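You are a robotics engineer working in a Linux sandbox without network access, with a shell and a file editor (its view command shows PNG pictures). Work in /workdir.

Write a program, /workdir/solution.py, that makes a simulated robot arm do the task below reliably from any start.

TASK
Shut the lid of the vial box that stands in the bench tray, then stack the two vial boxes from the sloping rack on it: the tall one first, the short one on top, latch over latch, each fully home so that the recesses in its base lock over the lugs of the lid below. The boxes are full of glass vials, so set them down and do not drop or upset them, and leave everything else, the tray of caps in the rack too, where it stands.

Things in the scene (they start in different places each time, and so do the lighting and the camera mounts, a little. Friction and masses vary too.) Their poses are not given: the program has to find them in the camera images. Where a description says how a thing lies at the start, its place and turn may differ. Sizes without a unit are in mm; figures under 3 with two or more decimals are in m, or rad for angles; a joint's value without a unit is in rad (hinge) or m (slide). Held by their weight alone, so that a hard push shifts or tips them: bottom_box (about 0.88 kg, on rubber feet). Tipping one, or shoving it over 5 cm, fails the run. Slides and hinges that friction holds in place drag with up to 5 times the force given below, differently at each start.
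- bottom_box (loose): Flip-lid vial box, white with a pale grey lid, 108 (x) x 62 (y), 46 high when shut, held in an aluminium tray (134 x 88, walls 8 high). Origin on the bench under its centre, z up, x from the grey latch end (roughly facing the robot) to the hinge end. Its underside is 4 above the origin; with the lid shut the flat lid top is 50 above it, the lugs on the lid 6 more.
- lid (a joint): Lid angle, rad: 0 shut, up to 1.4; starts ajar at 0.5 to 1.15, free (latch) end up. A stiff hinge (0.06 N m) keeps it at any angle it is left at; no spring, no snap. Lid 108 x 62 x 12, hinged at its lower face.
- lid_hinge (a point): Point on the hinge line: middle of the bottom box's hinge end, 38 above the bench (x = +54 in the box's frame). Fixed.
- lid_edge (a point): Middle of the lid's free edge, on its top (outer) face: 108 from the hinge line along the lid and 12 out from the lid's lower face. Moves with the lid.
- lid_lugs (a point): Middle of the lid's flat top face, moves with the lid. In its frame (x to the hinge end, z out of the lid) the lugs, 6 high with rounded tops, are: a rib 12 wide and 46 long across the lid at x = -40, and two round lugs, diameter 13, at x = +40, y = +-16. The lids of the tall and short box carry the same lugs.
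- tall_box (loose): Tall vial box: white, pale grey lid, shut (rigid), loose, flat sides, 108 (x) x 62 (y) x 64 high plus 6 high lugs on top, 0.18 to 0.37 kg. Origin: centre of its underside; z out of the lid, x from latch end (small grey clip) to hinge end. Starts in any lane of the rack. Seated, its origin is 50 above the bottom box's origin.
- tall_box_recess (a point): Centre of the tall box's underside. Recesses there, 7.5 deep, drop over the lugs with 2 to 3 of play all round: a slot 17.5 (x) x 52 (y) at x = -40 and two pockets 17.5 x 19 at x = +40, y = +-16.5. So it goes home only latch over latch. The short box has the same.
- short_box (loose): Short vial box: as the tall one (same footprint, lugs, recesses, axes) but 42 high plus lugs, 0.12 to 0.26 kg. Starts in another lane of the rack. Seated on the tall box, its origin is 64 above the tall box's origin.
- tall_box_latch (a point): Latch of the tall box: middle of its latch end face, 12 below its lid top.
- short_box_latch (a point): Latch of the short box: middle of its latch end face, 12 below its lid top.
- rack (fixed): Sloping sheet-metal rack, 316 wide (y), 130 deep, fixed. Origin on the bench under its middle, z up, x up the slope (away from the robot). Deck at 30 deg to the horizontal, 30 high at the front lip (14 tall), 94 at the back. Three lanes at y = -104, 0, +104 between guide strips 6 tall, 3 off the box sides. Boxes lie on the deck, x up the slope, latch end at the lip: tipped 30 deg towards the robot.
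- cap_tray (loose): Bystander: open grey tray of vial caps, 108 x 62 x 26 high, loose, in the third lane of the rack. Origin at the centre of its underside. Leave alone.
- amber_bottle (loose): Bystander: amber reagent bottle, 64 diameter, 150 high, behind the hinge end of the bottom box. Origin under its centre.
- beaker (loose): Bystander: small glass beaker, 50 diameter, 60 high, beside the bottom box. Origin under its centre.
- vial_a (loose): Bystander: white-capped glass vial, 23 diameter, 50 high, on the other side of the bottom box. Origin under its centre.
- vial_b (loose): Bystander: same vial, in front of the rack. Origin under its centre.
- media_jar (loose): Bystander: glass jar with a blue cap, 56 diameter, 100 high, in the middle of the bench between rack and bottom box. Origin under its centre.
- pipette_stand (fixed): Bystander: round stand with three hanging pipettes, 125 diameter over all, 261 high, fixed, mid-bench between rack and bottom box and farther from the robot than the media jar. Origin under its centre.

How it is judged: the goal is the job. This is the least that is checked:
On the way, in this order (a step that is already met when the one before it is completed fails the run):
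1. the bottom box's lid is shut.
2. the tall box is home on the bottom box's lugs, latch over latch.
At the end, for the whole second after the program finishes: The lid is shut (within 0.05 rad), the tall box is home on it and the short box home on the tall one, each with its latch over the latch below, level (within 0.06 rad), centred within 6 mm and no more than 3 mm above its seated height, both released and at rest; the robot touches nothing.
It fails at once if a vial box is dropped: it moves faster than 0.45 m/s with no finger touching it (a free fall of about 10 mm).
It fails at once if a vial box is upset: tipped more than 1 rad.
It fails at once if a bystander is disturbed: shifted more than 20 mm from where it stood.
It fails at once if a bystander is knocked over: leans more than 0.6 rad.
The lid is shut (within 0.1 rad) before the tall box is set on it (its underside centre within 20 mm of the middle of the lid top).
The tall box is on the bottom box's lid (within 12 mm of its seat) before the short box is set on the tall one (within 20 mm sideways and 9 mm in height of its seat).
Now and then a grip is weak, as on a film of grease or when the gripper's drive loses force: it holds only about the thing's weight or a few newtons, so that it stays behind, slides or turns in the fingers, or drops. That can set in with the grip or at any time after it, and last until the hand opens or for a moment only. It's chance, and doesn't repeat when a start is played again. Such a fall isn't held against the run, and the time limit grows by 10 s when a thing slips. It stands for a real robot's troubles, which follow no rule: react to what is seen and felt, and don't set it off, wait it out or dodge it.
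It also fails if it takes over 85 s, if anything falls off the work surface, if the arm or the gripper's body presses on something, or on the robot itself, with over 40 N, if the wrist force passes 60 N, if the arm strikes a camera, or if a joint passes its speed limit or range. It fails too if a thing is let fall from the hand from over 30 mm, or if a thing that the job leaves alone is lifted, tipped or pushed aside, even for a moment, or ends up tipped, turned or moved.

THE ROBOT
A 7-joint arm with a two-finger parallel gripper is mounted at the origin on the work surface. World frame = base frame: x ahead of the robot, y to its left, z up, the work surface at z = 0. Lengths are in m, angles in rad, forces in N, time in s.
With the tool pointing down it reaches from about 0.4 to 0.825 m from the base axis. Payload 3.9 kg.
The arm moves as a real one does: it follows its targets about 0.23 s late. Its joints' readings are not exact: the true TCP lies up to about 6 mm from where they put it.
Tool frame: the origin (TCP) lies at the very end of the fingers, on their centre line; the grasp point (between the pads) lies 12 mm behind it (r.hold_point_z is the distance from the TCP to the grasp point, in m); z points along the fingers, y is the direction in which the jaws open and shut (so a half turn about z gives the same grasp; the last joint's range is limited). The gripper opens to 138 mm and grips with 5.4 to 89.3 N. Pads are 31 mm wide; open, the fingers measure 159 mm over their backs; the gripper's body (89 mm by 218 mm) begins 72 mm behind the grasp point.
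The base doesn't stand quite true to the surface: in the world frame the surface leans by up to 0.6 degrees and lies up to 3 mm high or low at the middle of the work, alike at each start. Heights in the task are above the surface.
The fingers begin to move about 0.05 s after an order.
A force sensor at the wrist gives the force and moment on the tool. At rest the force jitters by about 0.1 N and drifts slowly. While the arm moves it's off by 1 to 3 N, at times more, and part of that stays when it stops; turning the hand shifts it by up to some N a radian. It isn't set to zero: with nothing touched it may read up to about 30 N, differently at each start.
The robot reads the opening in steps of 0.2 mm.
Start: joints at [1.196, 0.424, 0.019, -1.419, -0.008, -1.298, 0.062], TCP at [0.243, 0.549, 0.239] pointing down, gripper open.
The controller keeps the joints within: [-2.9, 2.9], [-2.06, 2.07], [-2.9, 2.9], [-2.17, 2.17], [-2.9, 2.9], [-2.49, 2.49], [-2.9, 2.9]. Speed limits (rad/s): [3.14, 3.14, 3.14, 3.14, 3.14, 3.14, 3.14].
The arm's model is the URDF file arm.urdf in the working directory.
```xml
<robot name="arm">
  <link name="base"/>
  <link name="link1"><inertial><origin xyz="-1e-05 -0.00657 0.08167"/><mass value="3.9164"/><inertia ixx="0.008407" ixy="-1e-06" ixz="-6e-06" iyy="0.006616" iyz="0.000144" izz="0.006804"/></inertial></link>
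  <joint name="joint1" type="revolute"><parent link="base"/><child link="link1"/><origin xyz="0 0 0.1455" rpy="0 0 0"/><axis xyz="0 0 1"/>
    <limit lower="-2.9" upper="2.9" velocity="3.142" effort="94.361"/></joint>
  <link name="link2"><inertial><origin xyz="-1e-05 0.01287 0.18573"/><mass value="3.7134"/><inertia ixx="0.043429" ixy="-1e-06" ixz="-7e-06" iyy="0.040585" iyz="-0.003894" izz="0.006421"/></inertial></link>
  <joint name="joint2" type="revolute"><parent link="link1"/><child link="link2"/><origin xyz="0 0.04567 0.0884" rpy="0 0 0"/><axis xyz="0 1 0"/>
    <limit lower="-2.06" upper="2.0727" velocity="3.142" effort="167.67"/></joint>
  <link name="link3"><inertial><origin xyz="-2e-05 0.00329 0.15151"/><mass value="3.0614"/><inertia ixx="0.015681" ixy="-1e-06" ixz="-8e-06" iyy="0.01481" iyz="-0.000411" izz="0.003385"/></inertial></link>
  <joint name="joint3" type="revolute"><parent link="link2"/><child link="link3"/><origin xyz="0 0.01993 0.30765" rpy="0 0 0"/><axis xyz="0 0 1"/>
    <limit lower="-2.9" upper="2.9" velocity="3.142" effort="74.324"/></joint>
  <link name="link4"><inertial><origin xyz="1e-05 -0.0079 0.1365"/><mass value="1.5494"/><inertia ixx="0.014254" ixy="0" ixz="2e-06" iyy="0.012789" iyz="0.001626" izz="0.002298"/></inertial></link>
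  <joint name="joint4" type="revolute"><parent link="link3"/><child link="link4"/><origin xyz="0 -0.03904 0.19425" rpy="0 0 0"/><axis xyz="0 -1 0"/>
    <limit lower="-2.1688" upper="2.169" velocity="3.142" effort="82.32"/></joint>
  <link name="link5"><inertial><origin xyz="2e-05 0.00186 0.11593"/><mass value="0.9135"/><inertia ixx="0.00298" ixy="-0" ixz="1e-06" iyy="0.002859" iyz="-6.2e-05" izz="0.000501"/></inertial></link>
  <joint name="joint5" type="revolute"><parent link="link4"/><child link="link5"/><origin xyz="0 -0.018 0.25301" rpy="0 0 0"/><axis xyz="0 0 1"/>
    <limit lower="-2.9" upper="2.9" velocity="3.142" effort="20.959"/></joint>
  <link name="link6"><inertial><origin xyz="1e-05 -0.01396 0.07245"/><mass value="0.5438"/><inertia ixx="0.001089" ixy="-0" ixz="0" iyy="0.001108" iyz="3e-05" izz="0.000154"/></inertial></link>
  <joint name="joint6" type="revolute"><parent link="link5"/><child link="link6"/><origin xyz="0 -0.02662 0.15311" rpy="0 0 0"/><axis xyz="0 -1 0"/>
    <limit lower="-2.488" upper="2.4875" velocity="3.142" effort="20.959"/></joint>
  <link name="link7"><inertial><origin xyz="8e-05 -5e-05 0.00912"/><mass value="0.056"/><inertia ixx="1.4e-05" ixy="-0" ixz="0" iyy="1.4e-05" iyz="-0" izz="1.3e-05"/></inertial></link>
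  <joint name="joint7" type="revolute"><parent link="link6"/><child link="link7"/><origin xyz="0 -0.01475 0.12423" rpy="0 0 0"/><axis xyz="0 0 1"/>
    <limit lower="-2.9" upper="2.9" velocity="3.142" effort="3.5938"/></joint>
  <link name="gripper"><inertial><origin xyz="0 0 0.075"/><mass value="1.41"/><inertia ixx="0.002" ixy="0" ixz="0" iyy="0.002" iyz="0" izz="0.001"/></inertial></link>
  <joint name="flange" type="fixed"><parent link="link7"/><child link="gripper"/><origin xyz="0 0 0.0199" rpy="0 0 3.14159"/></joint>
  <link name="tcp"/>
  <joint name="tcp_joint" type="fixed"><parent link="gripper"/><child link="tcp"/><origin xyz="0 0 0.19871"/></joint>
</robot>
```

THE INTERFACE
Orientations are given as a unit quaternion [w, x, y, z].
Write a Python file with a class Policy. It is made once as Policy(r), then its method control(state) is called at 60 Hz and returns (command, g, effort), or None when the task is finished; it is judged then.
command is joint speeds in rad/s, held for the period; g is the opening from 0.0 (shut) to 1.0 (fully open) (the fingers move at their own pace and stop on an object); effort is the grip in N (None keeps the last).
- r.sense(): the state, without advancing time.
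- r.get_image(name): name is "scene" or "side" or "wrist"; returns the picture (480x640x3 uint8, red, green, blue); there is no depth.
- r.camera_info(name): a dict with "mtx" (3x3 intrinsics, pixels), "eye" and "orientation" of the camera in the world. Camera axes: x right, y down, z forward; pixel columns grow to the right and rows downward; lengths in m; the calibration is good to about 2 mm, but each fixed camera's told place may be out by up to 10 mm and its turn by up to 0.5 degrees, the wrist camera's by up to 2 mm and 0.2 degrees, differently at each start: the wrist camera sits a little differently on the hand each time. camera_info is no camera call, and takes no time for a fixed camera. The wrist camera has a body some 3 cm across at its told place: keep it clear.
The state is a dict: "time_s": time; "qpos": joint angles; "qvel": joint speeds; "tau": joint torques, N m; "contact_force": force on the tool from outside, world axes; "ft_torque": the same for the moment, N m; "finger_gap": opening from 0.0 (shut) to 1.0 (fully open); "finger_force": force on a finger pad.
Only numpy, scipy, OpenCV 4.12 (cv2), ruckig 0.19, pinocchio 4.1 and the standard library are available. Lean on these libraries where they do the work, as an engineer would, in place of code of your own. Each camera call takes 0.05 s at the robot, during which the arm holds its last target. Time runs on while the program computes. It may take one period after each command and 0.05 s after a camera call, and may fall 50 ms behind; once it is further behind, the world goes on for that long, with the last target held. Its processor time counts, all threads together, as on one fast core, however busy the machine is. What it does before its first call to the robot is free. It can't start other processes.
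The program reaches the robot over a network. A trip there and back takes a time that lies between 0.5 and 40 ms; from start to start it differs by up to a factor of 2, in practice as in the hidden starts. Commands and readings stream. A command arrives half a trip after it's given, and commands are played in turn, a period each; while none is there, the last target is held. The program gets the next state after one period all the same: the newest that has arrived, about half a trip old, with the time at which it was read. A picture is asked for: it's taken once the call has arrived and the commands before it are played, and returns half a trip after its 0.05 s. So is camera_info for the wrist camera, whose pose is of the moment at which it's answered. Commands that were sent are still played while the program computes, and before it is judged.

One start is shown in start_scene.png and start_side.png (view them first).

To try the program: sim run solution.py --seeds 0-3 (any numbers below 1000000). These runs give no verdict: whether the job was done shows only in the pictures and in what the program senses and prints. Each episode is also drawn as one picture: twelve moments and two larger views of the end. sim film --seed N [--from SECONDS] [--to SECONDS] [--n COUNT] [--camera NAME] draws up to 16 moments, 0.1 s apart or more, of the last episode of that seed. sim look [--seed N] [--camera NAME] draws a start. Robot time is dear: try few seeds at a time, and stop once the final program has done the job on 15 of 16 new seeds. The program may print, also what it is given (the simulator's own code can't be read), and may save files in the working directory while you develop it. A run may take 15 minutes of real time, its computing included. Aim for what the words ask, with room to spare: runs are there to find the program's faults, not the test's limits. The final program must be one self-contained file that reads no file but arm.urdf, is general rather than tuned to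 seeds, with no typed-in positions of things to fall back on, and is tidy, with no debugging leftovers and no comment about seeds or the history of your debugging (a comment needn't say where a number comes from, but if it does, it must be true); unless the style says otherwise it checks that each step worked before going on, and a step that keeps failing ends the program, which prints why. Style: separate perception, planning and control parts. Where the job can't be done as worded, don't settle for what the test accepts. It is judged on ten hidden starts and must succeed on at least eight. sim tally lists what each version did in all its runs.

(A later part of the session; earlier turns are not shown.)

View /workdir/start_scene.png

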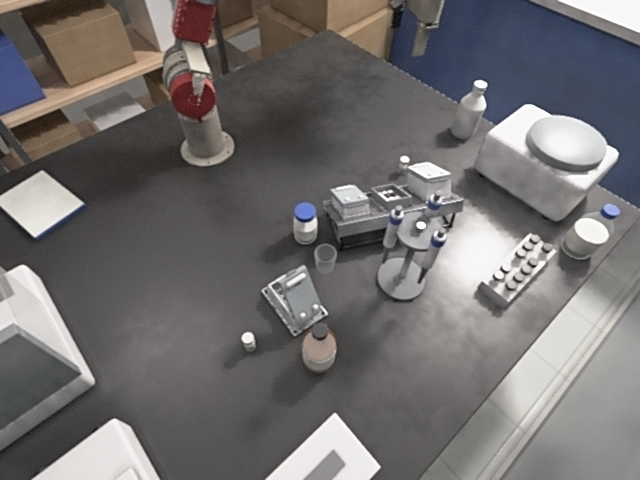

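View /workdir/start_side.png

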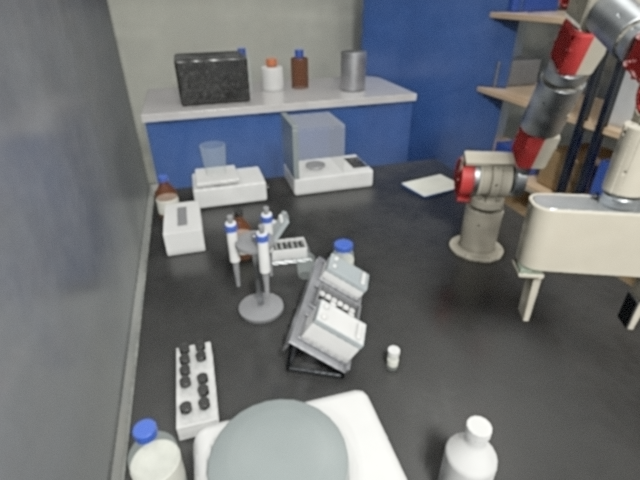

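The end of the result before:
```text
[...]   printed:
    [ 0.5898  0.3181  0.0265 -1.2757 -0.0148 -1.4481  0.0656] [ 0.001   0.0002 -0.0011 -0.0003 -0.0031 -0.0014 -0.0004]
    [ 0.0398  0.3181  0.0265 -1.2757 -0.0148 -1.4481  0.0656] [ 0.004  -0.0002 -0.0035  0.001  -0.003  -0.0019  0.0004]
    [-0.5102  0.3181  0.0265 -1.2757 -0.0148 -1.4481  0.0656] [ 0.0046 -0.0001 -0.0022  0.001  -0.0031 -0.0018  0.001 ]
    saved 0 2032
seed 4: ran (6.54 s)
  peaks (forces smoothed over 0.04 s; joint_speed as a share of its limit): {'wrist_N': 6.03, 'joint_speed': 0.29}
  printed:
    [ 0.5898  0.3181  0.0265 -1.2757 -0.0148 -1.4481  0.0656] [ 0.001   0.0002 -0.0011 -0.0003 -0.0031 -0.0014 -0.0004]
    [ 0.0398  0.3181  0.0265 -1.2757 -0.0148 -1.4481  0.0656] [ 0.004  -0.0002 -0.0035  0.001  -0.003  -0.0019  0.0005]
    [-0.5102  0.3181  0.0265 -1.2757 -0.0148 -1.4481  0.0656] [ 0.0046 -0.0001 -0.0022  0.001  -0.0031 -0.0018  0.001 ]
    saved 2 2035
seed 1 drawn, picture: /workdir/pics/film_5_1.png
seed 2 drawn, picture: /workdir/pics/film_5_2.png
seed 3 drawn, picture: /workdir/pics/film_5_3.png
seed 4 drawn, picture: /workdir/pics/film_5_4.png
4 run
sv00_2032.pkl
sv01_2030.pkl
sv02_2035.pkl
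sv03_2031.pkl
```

```bash
cd /workdir; cat > dev/mont.py <<'E'
import sys,pickle,cv2,numpy as np
rows=[]
for f in sys.argv[1:]:
    d=pickle.load(open(f,'rb')); rows.append(np.hstack([s['im'][...,::-1] for s in d['shots'] if s['name']=='wrist'][:3]))
cv2.imwrite('m.png',np.vstack(rows))
E
python3 dev/mont.py data/sv*
```

View /workdir/m.png

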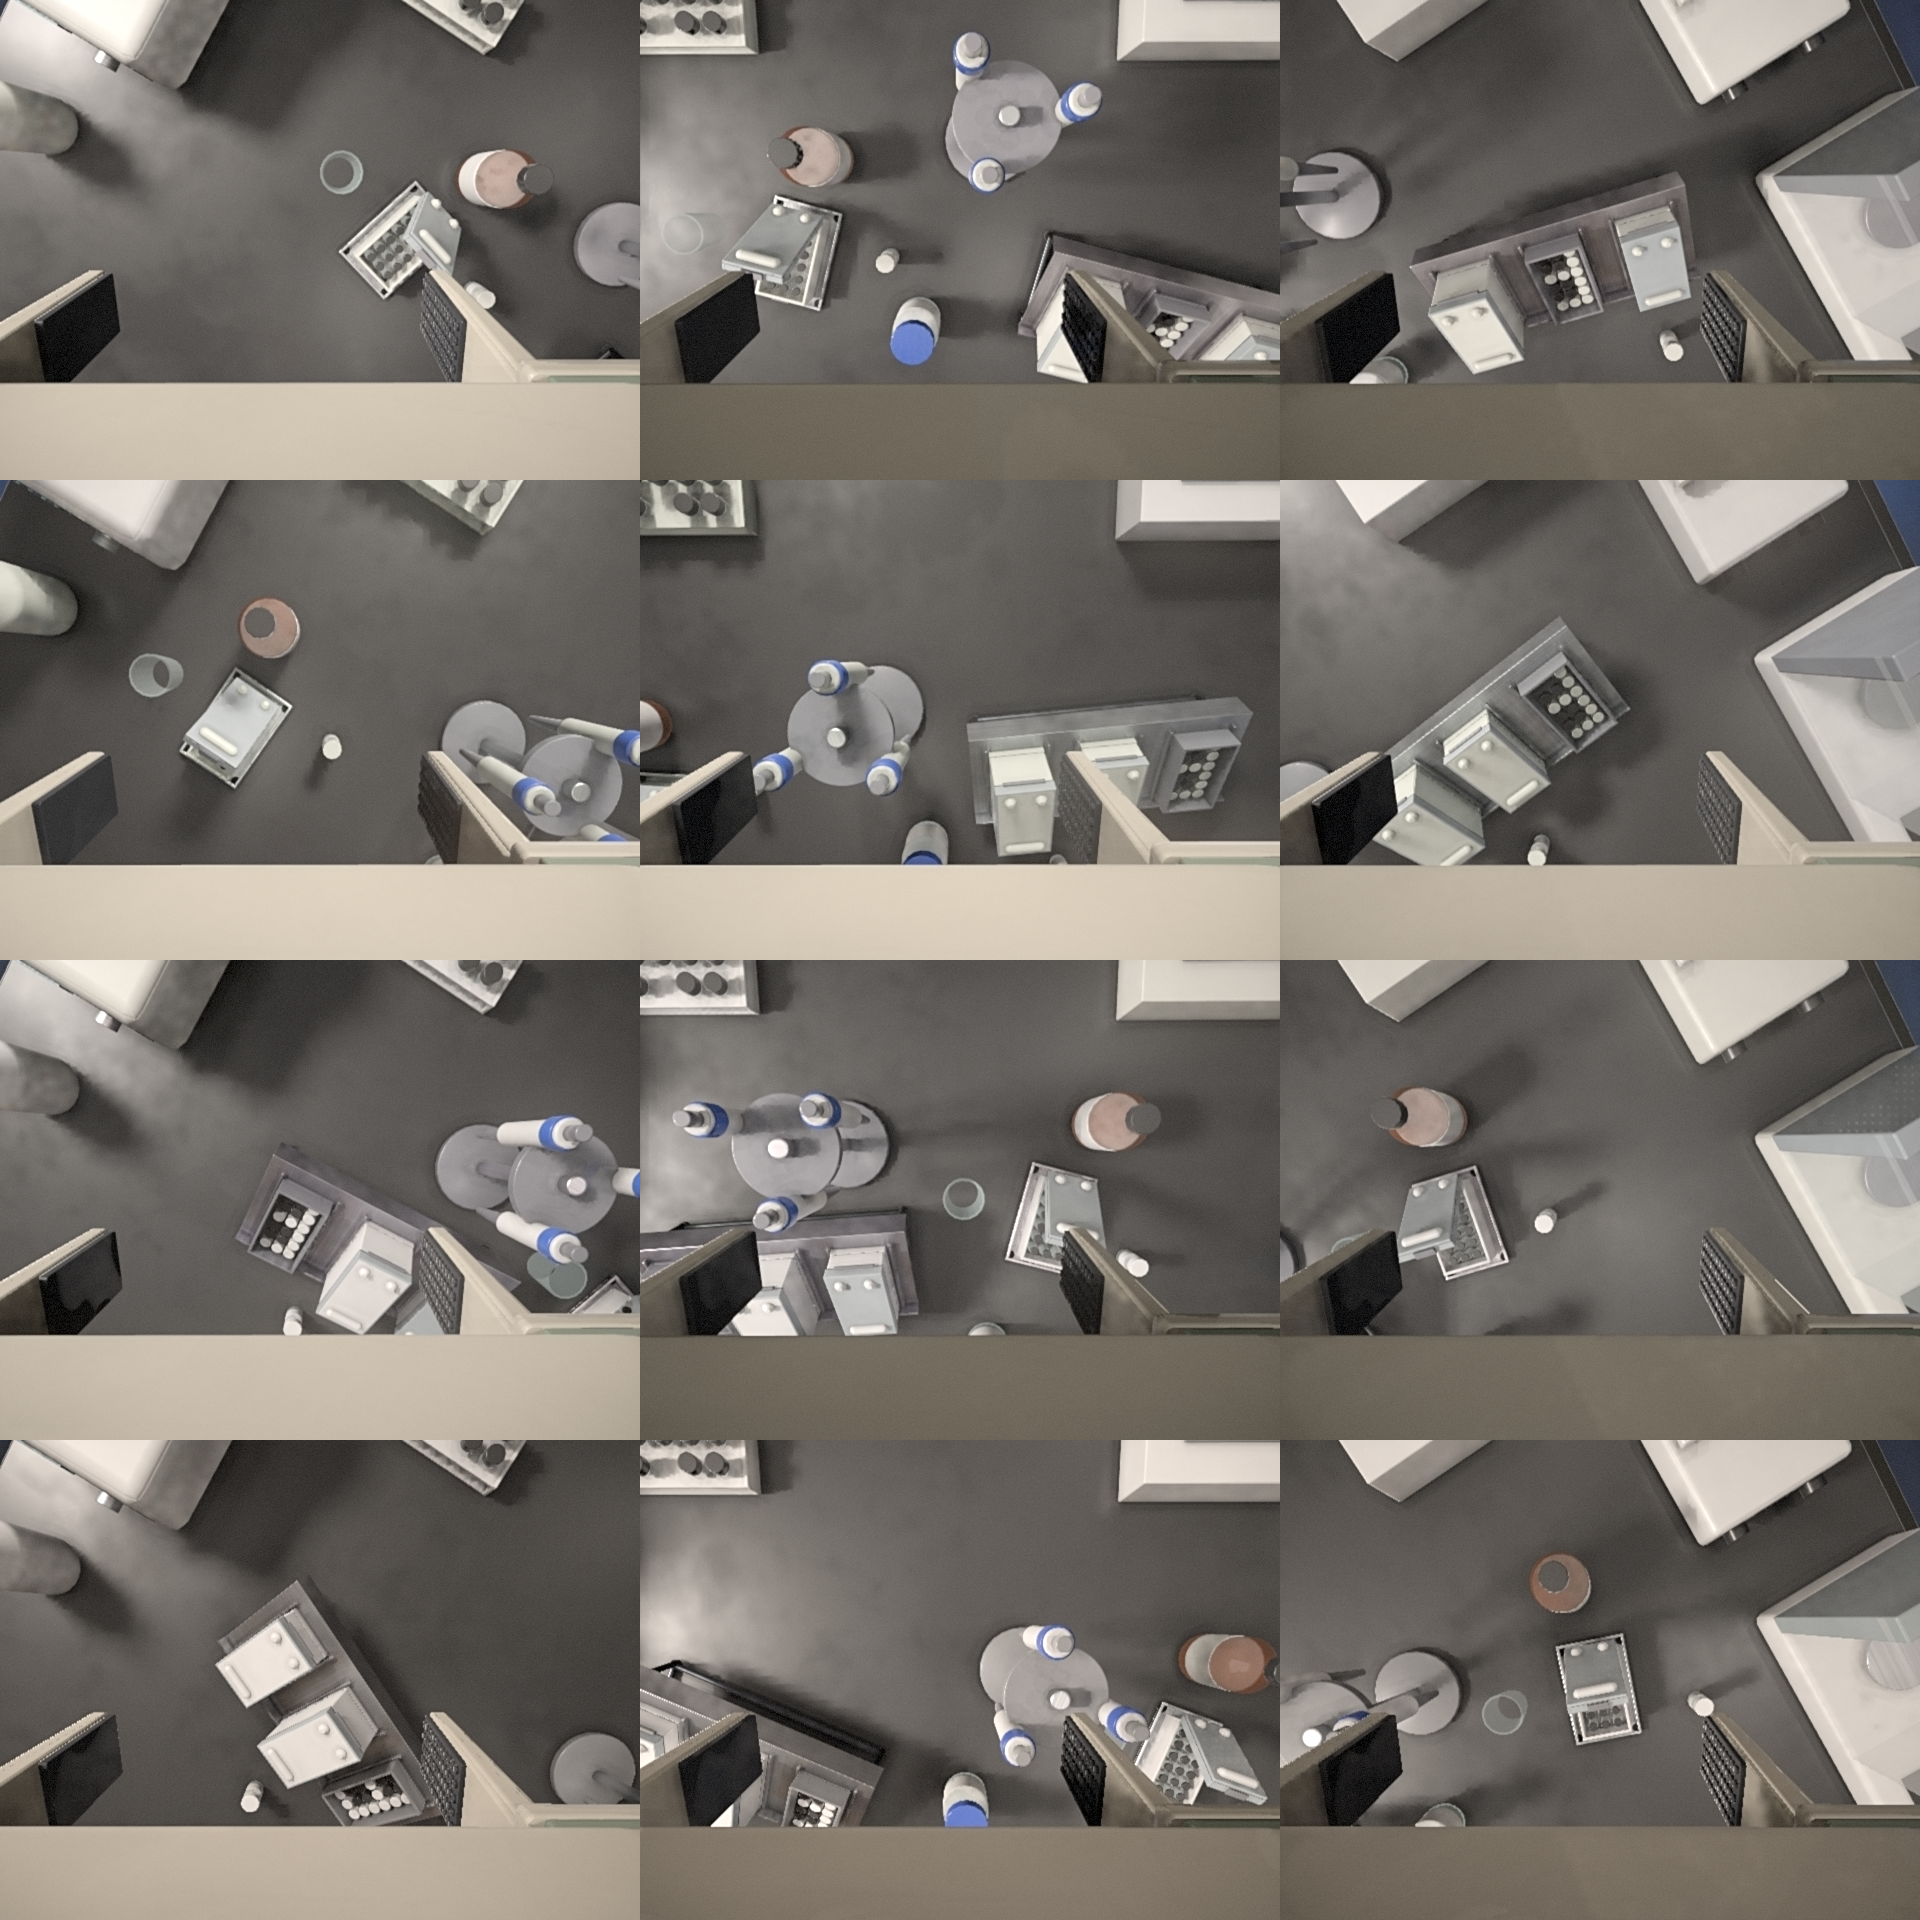

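```bash
cd /workdir; python3 -c "
import cv2,numpy as np
m=cv2.imread('m.png')
c=[(1400,160,320,240),(140,640,200,150),(1500,1620,200,150),(200,1570,320,240)]
o=[cv2.resize(m[y:y+h,x:x+w],(960,720),interpolation=cv2.INTER_CUBIC) for x,y,w,h in c]
cv2.imwrite('z.png',np.vstack([np.hstack(o[:2]),np.hstack(o[2:])]))"
```

View /workdir/z.png

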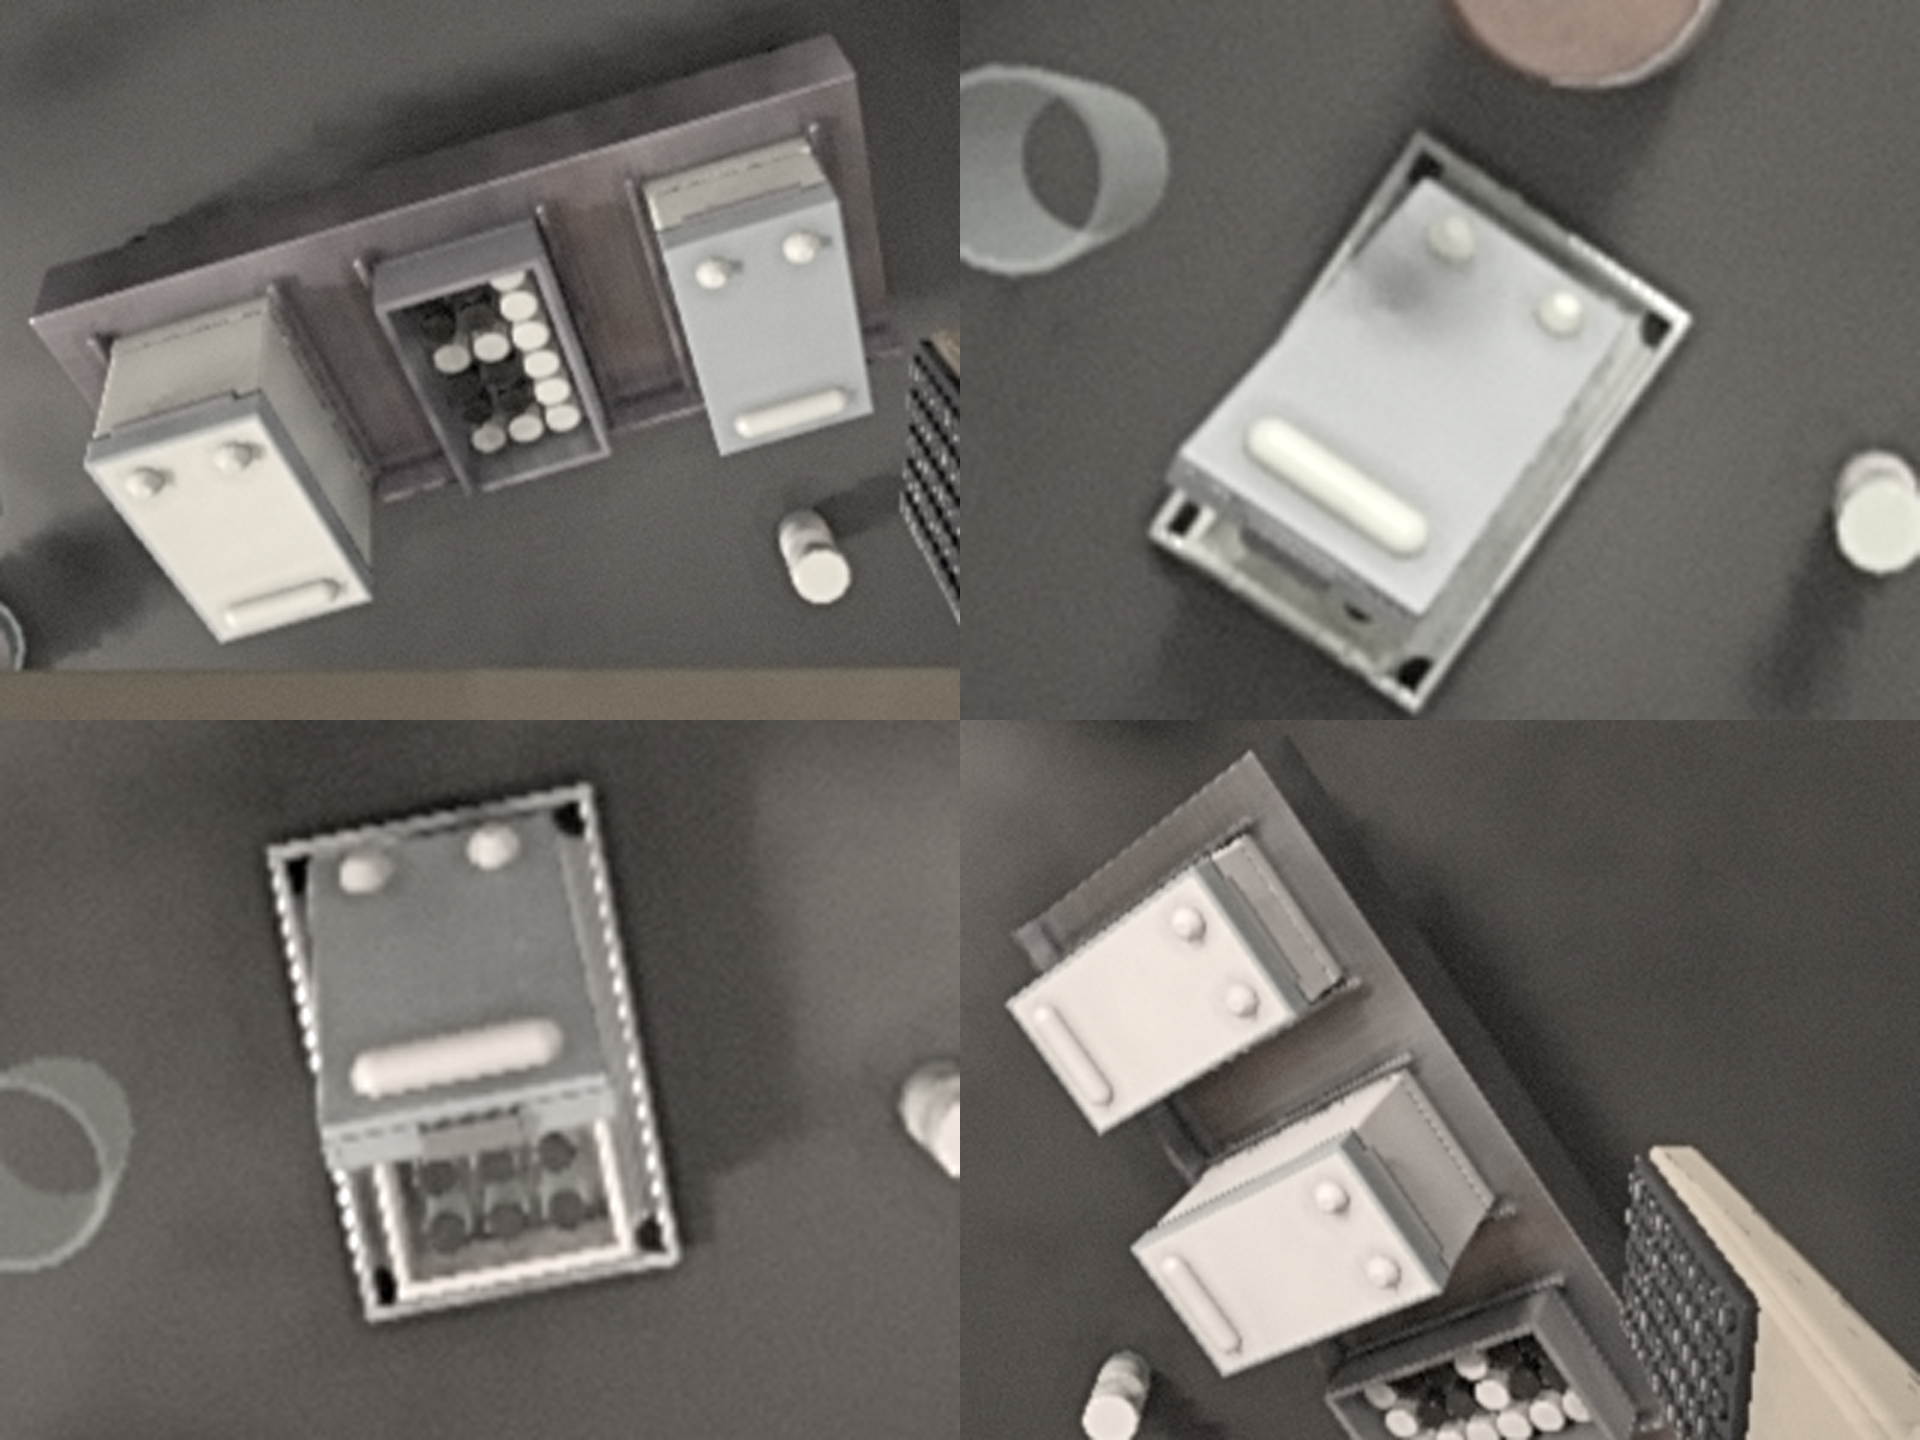

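```bash
cd /workdir; mkdir -p src; cat > src/00_head.py <<'E'
"""Shut the lid of the bottom vial box, then stack the tall and the short box on it.

Parts: geometry, perception (edge models fitted to pictures), planning (kinematics and paths),
control (streaming of paths, guarded moves) and the task that ties them together.
Units are m, rad, N and s. Poses are 4x4 matrices.
"""
import itertools
from dataclasses import dataclass

import cv2
import numpy as np
import pinocchio as pin
from scipy.interpolate import CubicSpline
from scipy.spatial.transform import Rotation, Slerp

cv2.setNumThreads(1)

# ------------------------------------------------------------------------------------------------
# Geometry
# ------------------------------------------------------------------------------------------------
DT = 1 / 60
BOX_L, BOX_W = 0.108, 0.062
HEIGHT = {"bottom": 0.046, "tall": 0.064, "short": 0.042, "caps": 0.026}
LID_T, LUG_H = 0.012, 0.006
HINGE_Z, LID_TOP_Z = 0.038, 0.050
TRAY_L, TRAY_W, TRAY_H = 0.134, 0.088, 0.008
SLOPE = np.radians(30)
RACK_W, RACK_D, RACK_MID_Z = 0.316, 0.130, 0.062
LANES = (-0.104, 0.0, 0.104)
STAND_R, STAND_H = 0.0625, 0.261
OPENING = 0.138


class Failure(Exception):
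    """A step cannot be done; the text says why."""


def pose(xyz=(0, 0, 0), rotvec=(0, 0, 0)):
    T = np.eye(4)
    T[:3, :3] = pin.exp3(np.asarray(rotvec, float))
    T[:3, 3] = xyz
    return T


def shift(x=0.0, y=0.0, z=0.0):
    return pose((x, y, z))


def pitch(angle):
    return pose(rotvec=(0, angle, 0))


def upright(x, y, yaw, z=0.0):
    return pose((x, y, z), (0, 0, yaw))


def inverse(T):
    out = np.eye(4)
    out[:3, :3] = T[:3, :3].T
    out[:3, 3] = -T[:3, :3].T @ T[:3, 3]
    return out


def apply(T, points):
    return points @ T[:3, :3].T + T[:3, 3]


def heading(T):
    return np.arctan2(T[1, 0], T[0, 0])


def difference(A, B):
    """Translation and rotation vector of pose B in the frame of pose A."""
    D = inverse(A) @ B
    return D[:3, 3], pin.log3(D[:3, :3].copy())


FLIP = pose(rotvec=(np.pi, 0, 0))   # a frame with z up -> the tool pointing down along it
DECK = shift(z=RACK_MID_Z) @ pitch(-SLOPE)   # rack origin -> middle of its deck


def lane_pose(rack, y):
    """Pose of a box that lies against the lip in the lane at y."""
    return rack @ DECK @ shift((BOX_L - RACK_D) / 2, y)


def lid_pose(base, angle):
    """Frame on the hinge line that turns with the lid, which extends along -x."""
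    return base @ shift(BOX_L / 2, 0, HINGE_Z) @ pitch(angle)


E
cat > dev/geo.py <<'E'
import sys,pickle,glob,numpy as np,cv2
for f in sorted(glob.glob('data/sv*')):
    d=pickle.load(open(f,'rb'))
    print(f,d['mount'][:3,3],[ (s['name'],np.round(s['K'][[0,0,1],[0,2,2]],1)) for s in d['shots'][:3]])
E
python3 dev/geo.py
cat > src/10_perc.py <<'E'
# ------------------------------------------------------------------------------------------------
# Perception
# ------------------------------------------------------------------------------------------------
class Block:
    """A cuboid in some frame, with sample points along those of its edges that are to be matched."""

    def __init__(self, lo, hi, edges="all", step=0.006):
        self.lo, self.hi = np.array(lo, float), np.array(hi, float)
        self.corners = np.array(list(itertools.product(*zip(lo, hi))), float)
        rows = []
        for axis, i, j in itertools.product(range(3), (0, 1), (0, 1)):
            a, b = [k for k in range(3) if k != axis]
            kind = "side" if axis == 2 else ("top" if j else "base")
            if edges != "all" and kind not in edges:
                continue
            count = max(1, int((hi[axis] - lo[axis]) / step))
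            for u in (np.arange(count) + 0.5) / count:
                row = np.zeros((4, 3))
                row[0, [axis, a, b]] = lo[axis] + u * (hi[axis] - lo[axis]), (lo, hi)[i][a], (lo, hi)[j][b]
                row[1, axis], row[2, a], row[3, b] = 1, 2 * i - 1, 2 * j - 1
                rows.append(row)
        self.points, self.tangents, self.face_a, self.face_b = np.reshape(rows, (-1, 4, 3)).transpose(1, 0, 2)

    def hides(self, eye, points, margin):
        """Which lines of sight from the eye to the points cross the block, grown by the margin."""
        ray = points - eye
        ray = np.where(np.abs(ray) < 1e-9, 1e-9, ray)
        t0, t1 = (self.lo - margin - eye) / ray, (self.hi + margin - eye) / ray
        enter, leave = np.minimum(t0, t1).max(1), np.maximum(t0, t1).min(1)
        return (enter < leave) & (enter < 1) & (leave > 0)


def centred(length, width, z0, z1, edges="all", step=0.006):
    return Block((-length / 2, -width / 2, z0), (length / 2, width / 2, z1), edges, step)


BOX = {name: centred(BOX_L, BOX_W, 0, HEIGHT[name], ("top", "side")) for name in ("tall", "short", "caps")}
TRAY = centred(TRAY_L, TRAY_W, 0, TRAY_H, ("top",))
BODY = centred(BOX_L, BOX_W, TRAY_H, HINGE_Z, ("top", "side"))
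LID = Block((-BOX_L, -BOX_W / 2, 0), (0, BOX_W / 2, LID_T))
DECK_SHEET = centred(RACK_D, RACK_W, -0.002, 0, ("top",), 0.012)


def hand_blocks(gap):
    """The parts of the hand that the wrist camera sees, in the tool frame."""
    half = gap * OPENING / 2
    blocks = [Block((-0.046, -0.11, -0.16), (0.0, 0.11, -0.084), ())]
    for side in (-1, 1):
        y0, y1 = sorted((side * (half - 0.002), side * (half + 0.012)))
        blocks.append(Block((-0.017, y0, -0.09), (0.017, y1, 0.001), ()))
    return blocks


class View:
    """A picture, the camera that took it and the pixels that the hand leaves free."""

    BINS = 8

    def __init__(self, image, mtx, camera, tool=None, gap=None):
        self.image, self.mtx, self.camera, self.tool = image, mtx, camera, tool
        self.eye, self.to_camera = camera[:3, 3], inverse(camera)
        self.grey = cv2.cvtColor(image, cv2.COLOR_RGB2GRAY).astype(np.float32)
        self.free = np.zeros(self.grey.shape, np.uint8)
        self.free[3:-3, 3:-3] = 1
        if tool is not None:
            for block in hand_blocks(gap):
                outline = cv2.convexHull(self.project(apply(tool, block.corners)).astype(np.int32))
                cv2.fillConvexPoly(self.free, outline, 0)
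        self._maps = {}

    def project(self, points):
        p = apply(self.to_camera, points)
        return p[..., :2] / np.maximum(p[..., 2:], 0.01) * self.mtx[0, 0] + self.mtx[:2, 2]

    def index(self, pixels):
        h, w = self.grey.shape
        return (np.clip(pixels[..., 1] + 0.5, 0, h - 1).astype(np.int32),
                np.clip(pixels[..., 0] + 0.5, 0, w - 1).astype(np.int32))

    def edge_map(self, reach):
        """Per edge direction: how much more edge lies within reach pixels than in the neighbourhood."""
        if reach not in self._maps:
            level = cv2.GaussianBlur(np.log(self.grey + 30), (0, 0), 0.9)
            gx, gy = (cv2.Sobel(level, cv2.CV_32F, *d, scale=1 / 8) for d in ((1, 0), (0, 1)))
            size, angle = cv2.cartToPolar(gx, gy)
            strength = np.clip((size - 0.008) / 0.04, 0, 1)
            cos2, sin2 = np.cos(2 * angle), np.sin(2 * angle)
            maps = []
            for turn in 2 * np.pi * np.arange(self.BINS) / self.BINS:
                along = -cos2 * np.float32(np.cos(turn)) - sin2 * np.float32(np.sin(turn))
                edge = strength * np.clip((along - 0.6) / 0.3, 0, 1)
                edge = cv2.blur(cv2.dilate(edge, np.ones((reach, reach))), (reach, reach))
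                maps.append((edge - 0.5 * cv2.blur(edge, (31, 31)) - 0.1) * self.free)
            self._maps[reach] = np.array(maps)
        return self._maps[reach]

    def edge_score(self, points, tangents, reach):
        pixels = self.project(points)
        d = self.project(points + 0.002 * tangents) - pixels
        bins = np.rint(np.arctan2(d[..., 1], d[..., 0]) * self.BINS / np.pi).astype(np.int32) % self.BINS
        return self.edge_map(reach)[(bins, *self.index(pixels))]

    def visible(self, parts, k, others=()):
        """Which edge samples of part k show; a part is a (pose, block) pair."""
        T, block = parts[k]
        sight = apply(inverse(T), self.eye) - block.points
        facing = np.maximum((sight * block.face_a).sum(1), (sight * block.face_b).sum(1)) > 0
        points = apply(T, block.points)
        show = facing & (self.free[self.index(self.project(points))] > 0)
        for i, (T_other, other) in enumerate([*parts, *others]):
            if i != k:
                back = inverse(T_other)
                show &= ~other.hides(apply(back, self.eye), apply(back, points), -0.0005 if i < len(parts) else 0.002)
        return show

    def find_edges(self, pixels, normals, reach):
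        """Offset along each normal of the clearest edge within reach pixels, and its contrast."""
        steps = np.arange(-reach - 1.5, reach + 1.51, 0.5)
        along = normals[:, ::-1] * (1, -1)
        profile = 0
        for side in (-2, -1, 0, 1, 2):
            grid = ((pixels + side * along)[:, None] + steps[:, None] * normals[:, None]).astype(np.float32)
            profile = profile + cv2.remap(self.grey, grid, None, cv2.INTER_LINEAR) / 5
        slope, steps = np.abs(profile[:, 2:] - profile[:, :-2]), steps[1:-1]
        mid = slope[:, 1:-1]
        peak = (mid >= slope[:, :-2]) & (mid >= slope[:, 2:])
        merit = peak * np.sqrt(np.minimum(mid, 40)) * np.exp(-0.7 * (steps[1:-1] / reach) ** 2)
        best, rows = merit.argmax(1) + 1, np.arange(len(pixels))
        a, b, c = (slope[rows, best + d] for d in (-1, 0, 1))
        offset = steps[best] + 0.5 * np.clip(0.5 * (a - c) / np.minimum(a - 2 * b + c, -1e-6), -0.5, 0.5)
        return offset, b * (merit.max(1) > 0)


@dataclass
class Fit:
    params: np.ndarray
    support: float   # share of the visible edge samples that lie on an edge of the picture
    count: int       # number of those that do


def fit_edges(views, model, start, sigma, reaches=(6, 4, 3, 2, 2), others=()):
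    """Fit model(params) -> [(pose, block)] to the edges in the views; sigma says how far start is trusted."""
    start, sigma = np.array(start, float), np.array(sigma, float)
    params, good, total = start.copy(), 0, 0
    for reach in reaches:
        variants = [model(params)] + [model(params + d) for d in 1e-4 * np.eye(len(params))]
        parts = variants[0]
        points = np.array([np.vstack([apply(T, block.points) for T, block in v]) for v in variants])
        tangents = np.vstack([block.tangents @ T[:3, :3].T for T, block in parts])
        rows = []
        for view in views:
            show = np.concatenate([view.visible(parts, k, others) for k in range(len(parts))])
            pixels = view.project(points[:, show])
            along = view.project(points[0, show] + 0.001 * tangents[show]) - pixels[0]
            if show.any():
                normals = along[:, ::-1] * (1, -1) / (np.linalg.norm(along, axis=1, keepdims=True) + 1e-9)
                jacobian = ((pixels[1:] - pixels[0]) * normals).sum(2).T / 1e-4
                rows.append(np.column_stack([*view.find_edges(pixels[0], normals, reach), jacobian]))
        if not rows:
            return Fit(params, 0.0, 0)
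        rows = np.vstack(rows)
        offset, contrast, jacobian = rows[:, 0], rows[:, 1], rows[:, 2:]
        trust, step = np.clip((contrast - 2) / 12, 0, 1), np.zeros(len(params))
        for scale in np.geomspace(reach, 0.3 * reach, 6):
            weight = trust / (1 + ((offset - jacobian @ step) / scale) ** 2) ** 2
            step = np.linalg.solve((jacobian.T * weight) @ jacobian + np.diag(sigma ** -2),
                                   (jacobian.T * weight) @ offset + (start - params) / sigma ** 2)
        params += step
        good, total = int(((np.abs(offset - jacobian @ step) < 1.0) & (contrast > 4)).sum()), len(rows)
    return Fit(params, good / total, good)


def match(views, parts, reach=3):
    """Edge score of a set of parts: the more of their visible edges show, the higher."""
    total = 0.0
    for view in views:
        for k, (T, block) in enumerate(parts):
            show = view.visible(parts, k)
            total += view.edge_score(apply(T, block.points[show]), block.tangents[show] @ T[:3, :3].T, reach).sum()
    return total


def search_bench(views, T, block, places, turns, keep):
    """Best (x, y, yaw) for a block at pose T in an upright frame, its yaw a turn away from the bearing."""
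    points = apply(T, block.points).astype(np.float32)
    tangents = (block.tangents @ T[:3, :3].T).astype(np.float32)
    xy = np.repeat(places, len(turns), axis=0)
    yaw = np.arctan2(xy[:, 1], xy[:, 0]) + np.tile(turns, len(places))
    score = np.zeros(len(xy))
    for view in views:
        centre = view.project(np.column_stack([xy, np.full(len(xy), points[:, 2].mean())]))
        seen = view.free[view.index(centre)] > 0
        rotation = Rotation.from_euler("z", yaw[seen, None]).as_matrix().transpose(0, 2, 1)
        world = points @ rotation
        world[..., :2] += xy[seen, None]
        score[seen] += view.edge_score(world, tangents @ rotation, 5).sum(1)
    found = []
    for _ in range(keep):
        i = score.argmax()
        found.append(np.array([*xy[i], yaw[i]]))
        score[(np.linalg.norm(xy - xy[i], axis=1) < 0.02) & (np.abs(yaw - yaw[i]) < 0.3)] = -np.inf
    return found


def bright_places(views, z, step=0.007):
    """Points of the arm's working ring where, at height z, something brighter than the bench shows."""
    x, y = np.meshgrid(np.arange(0.2, 0.85, step), np.arange(-0.7, 0.7, step))
    xy = np.column_stack([x.ravel(), y.ravel()])
    radius = np.linalg.norm(xy, axis=1)
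    xy = xy[(radius > 0.38) & (radius < 0.85)]
    seen, bright = np.zeros(len(xy)), np.zeros(len(xy))
    for view in views:
        at = view.index(view.project(np.column_stack([xy, np.full(len(xy), z)])))
        level = cv2.blur(cv2.dilate(view.grey, np.ones((9, 9))), (21, 21))
        seen += view.free[at]
        bright += view.free[at] * (level[at] > 1.15 * np.percentile(level[view.free > 0], 30))
    return xy[bright > 0.6 * seen]


def bottom_parts(base, angle):
    return [(base, TRAY), (base, BODY), (lid_pose(base, angle), LID)]


def rack_parts(rack, lanes):
    return [(rack @ DECK, DECK_SHEET)] + [(lane_pose(rack, y), BOX[name]) for name, y in lanes.items()]


def best_lid_angle(views, base):
    angles = np.arange(0, 1.4, 0.04)
    return angles[np.argmax([match(views, bottom_parts(base, a)) for a in angles])]


def find_bottom_box(views):
    """Pose of the bottom box and the angle of its lid, from anywhere on the bench."""
    rim = centred(TRAY_L, TRAY_W, 0, TRAY_H, ("top",), 0.016)
    results = []
    for start in search_bench(views, np.eye(4), rim, bright_places(views, 0.04), np.arange(-0.9, 0.91, 0.1), 6):
        base = upright(*fit_edges(views, lambda p: [(upright(*p), TRAY)], start, (0.01, 0.01, 0.2), (5, 3)).params)
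        results.append((match(views, bottom_parts(base, 0.8)[:2]), base))
    base = max(results, key=lambda r: r[0])[1]
    start = (*base[:2, 3], heading(base), 0, best_lid_angle(views, base))
    fit = fit_edges(views, lambda p: bottom_parts(upright(*p[:4]), p[4]), start, (0.01, 0.01, 0.1, 0.003, 0.1), (3, 2, 2))
    print('bottom',fit,np.round([r[0] for r in results]))
    return upright(*fit.params[:4]), fit.params[4]


def find_rack(views):
    """Pose of the rack and the lane (its y) of each thing in it."""
    places, turns, results = bright_places(views, 0.10), np.arange(-0.9, 0.91, 0.1), []
    for name in ("tall", "short"):
        top = centred(BOX_L, BOX_W, 0, HEIGHT[name], ("top",), 0.015)
        for start in search_bench(views, lane_pose(np.eye(4), 0), top, places, turns, 4):
            middle = upright(*fit_edges(views, lambda p: [(lane_pose(upright(*p), 0), BOX[name])], start,
                                        (0.01, 0.01, 0.2), (5, 3)).params)
            for order in itertools.permutations(LANES):
                lanes = dict(zip(("tall", "short", "caps"), order))
                rack = middle @ shift(y=-lanes[name])
                results.append((match(views, rack_parts(rack, lanes), 5), rack, lanes))
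    fits = []
    for _, rack, lanes in sorted(results, key=lambda r: -r[0])[:4]:
        fit = fit_edges(views, lambda p: rack_parts(upright(*p), lanes), (*rack[:2, 3], heading(rack), 0),
                        (0.01, 0.01, 0.1, 0.003), (4, 3, 2))
        fits.append((fit, lanes))
    fit, lanes = max(fits, key=lambda f: f[0].count)
    print('rack',fit,lanes,[f[0].count for f in fits],np.round(sorted([r[0] for r in results])[::-1][:6]))
    return upright(*fit.params), lanes


E
cat > dev/off.py <<'E'
import sys,pickle,glob,time
exec(open('src/00_head.py').read()); exec(open('src/10_perc.py').read())
np.set_printoptions(precision=4,suppress=True,linewidth=160)
def load(f):
    d=pickle.load(open(f,'rb'))
    return [View(s['im'],s['K'],s['T'],*( (s['T']@inverse(d['mount']),s.get('gap',1.0)) if s['name']=='wrist' else ())) for s in d['shots']],d
def draw(v,partsets,scale=1):
    im=v.image[...,::-1].copy(); im[v.free==0]//=2
    im=cv2.resize(im,None,fx=scale,fy=scale,interpolation=cv2.INTER_CUBIC)
    for parts in partsets:
        for k,(T,b) in enumerate(parts):
            for p in v.project(apply(T,b.points[v.visible(parts,k)])):
                cv2.circle(im,tuple(np.rint(((p+.5)*scale-.5)*16).astype(int)),14,(0,0,255),-1,cv2.LINE_AA,4)
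    return im
E
cat > dev/t1.py <<'E'
exec(open('dev/off.py').read())
rows=[]
for f in sorted(glob.glob('data/sv*')):
    V,d=load(f); W=V[2:]
    t=time.process_time(); b,a=find_bottom_box(W); t1=time.process_time(); r,l=find_rack(W); print(t1-t,time.process_time()-t1)
    rows.append(np.hstack([draw(v,[bottom_parts(b,a),rack_parts(r,l)]) for v in W]))
cv2.imwrite('m.png',np.vstack(rows))
E
python3 dev/t1.py
```

View /workdir/m.png

```text
data/sv00_2032.pkl [ 0.07565907  0.02307135 -0.17803716] [('scene', array([401.3, 316.1, 230.5])), ('side', array([429.5, 313.1, 243.2])), ('wrist', array([421.2, 318.7, 240. ]))]
data/sv01_2030.pkl [ 0.07565879  0.02307012 -0.17803909] [('scene', array([401.3, 316.1, 230.5])), ('side', array([429.5, 313.1, 243.2])), ('wrist', array([421.2, 318.7, 240. ]))]
data/sv02_2035.pkl [ 0.07565588  0.02307368 -0.17803499] [('scene', array([401.3, 316.1, 230.5])), ('side', array([429.5, 313.1, 243.2])), ('wrist', array([421.2, 318.7, 240. ]))]
data/sv03_2031.pkl [ 0.07565605  0.02307436 -0.17803444] [('scene', array([401.3, 316.1, 230.5])), ('side', array([429.5, 313.1, 243.2])), ('wrist', array([421.2, 318.7, 240. ]))]
bottom Fit(params=array([ 0.5549,  0.1836, -0.2319, -0.0006,  1.0543]), support=0.627906976744186, count=216) [97. 47. 60. 54. 37. 43.]
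rack Fit(params=array([ 0.4765, -0.2725, -0.2666, -0.0031]), support=0.6774193548387096, count=294) {'tall': 0.104, 'short': -0.104, 'caps': 0.0} [294, 255, 205, 193] [200. 173. 143. 139. 131. 126.]
2.358828512 3.0455813349999996
bottom Fit(params=array([ 0.4354,  0.362 , -0.0628, -0.0021,  0.9307]), support=0.9414634146341463, count=193) [63. 51. 51. 66. 41. 35.]
rack Fit(params=array([ 0.5202, -0.1994,  0.0843, -0.0043]), support=0.5885947046843177, count=289) {'tall': 0.104, 'short': 0.0, 'caps': -0.104} [289, 195, 241, 172] [162. 142. 121. 119. 107. 104.]
1.5481667259999998 3.3624752559999997
bottom Fit(params=array([ 0.5458, -0.1477, -0.258 , -0.0038,  0.9397]), support=0.6587112171837709, count=276) [96. 39. 44. 47. 59. 47.]
rack Fit(params=array([ 0.4851,  0.19  ,  0.0687, -0.0064]), support=0.625615763546798, count=254) {'tall': 0.0, 'short': -0.104, 'caps': 0.104} [253, 254, 212, 195] [173. 153. 118. 113. 107. 104.]
1.5689949139999992 2.5288524999999993
bottom Fit(params=array([ 0.4625, -0.3144, -0.3561, -0.0036,  1.0909]), support=0.7894736842105263, count=240) [96. 49. 31. 29. 68. 32.]
rack Fit(params=array([ 0.4763,  0.2368, -0.4277, -0.0057]), support=0.5745721271393643, count=235) {'tall': 0.0, 'short': 0.104, 'caps': -0.104} [235, 222, 154, 173] [181. 139. 108. 108. 107. 100.]
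2.322644095000001 3.392608791999997
```

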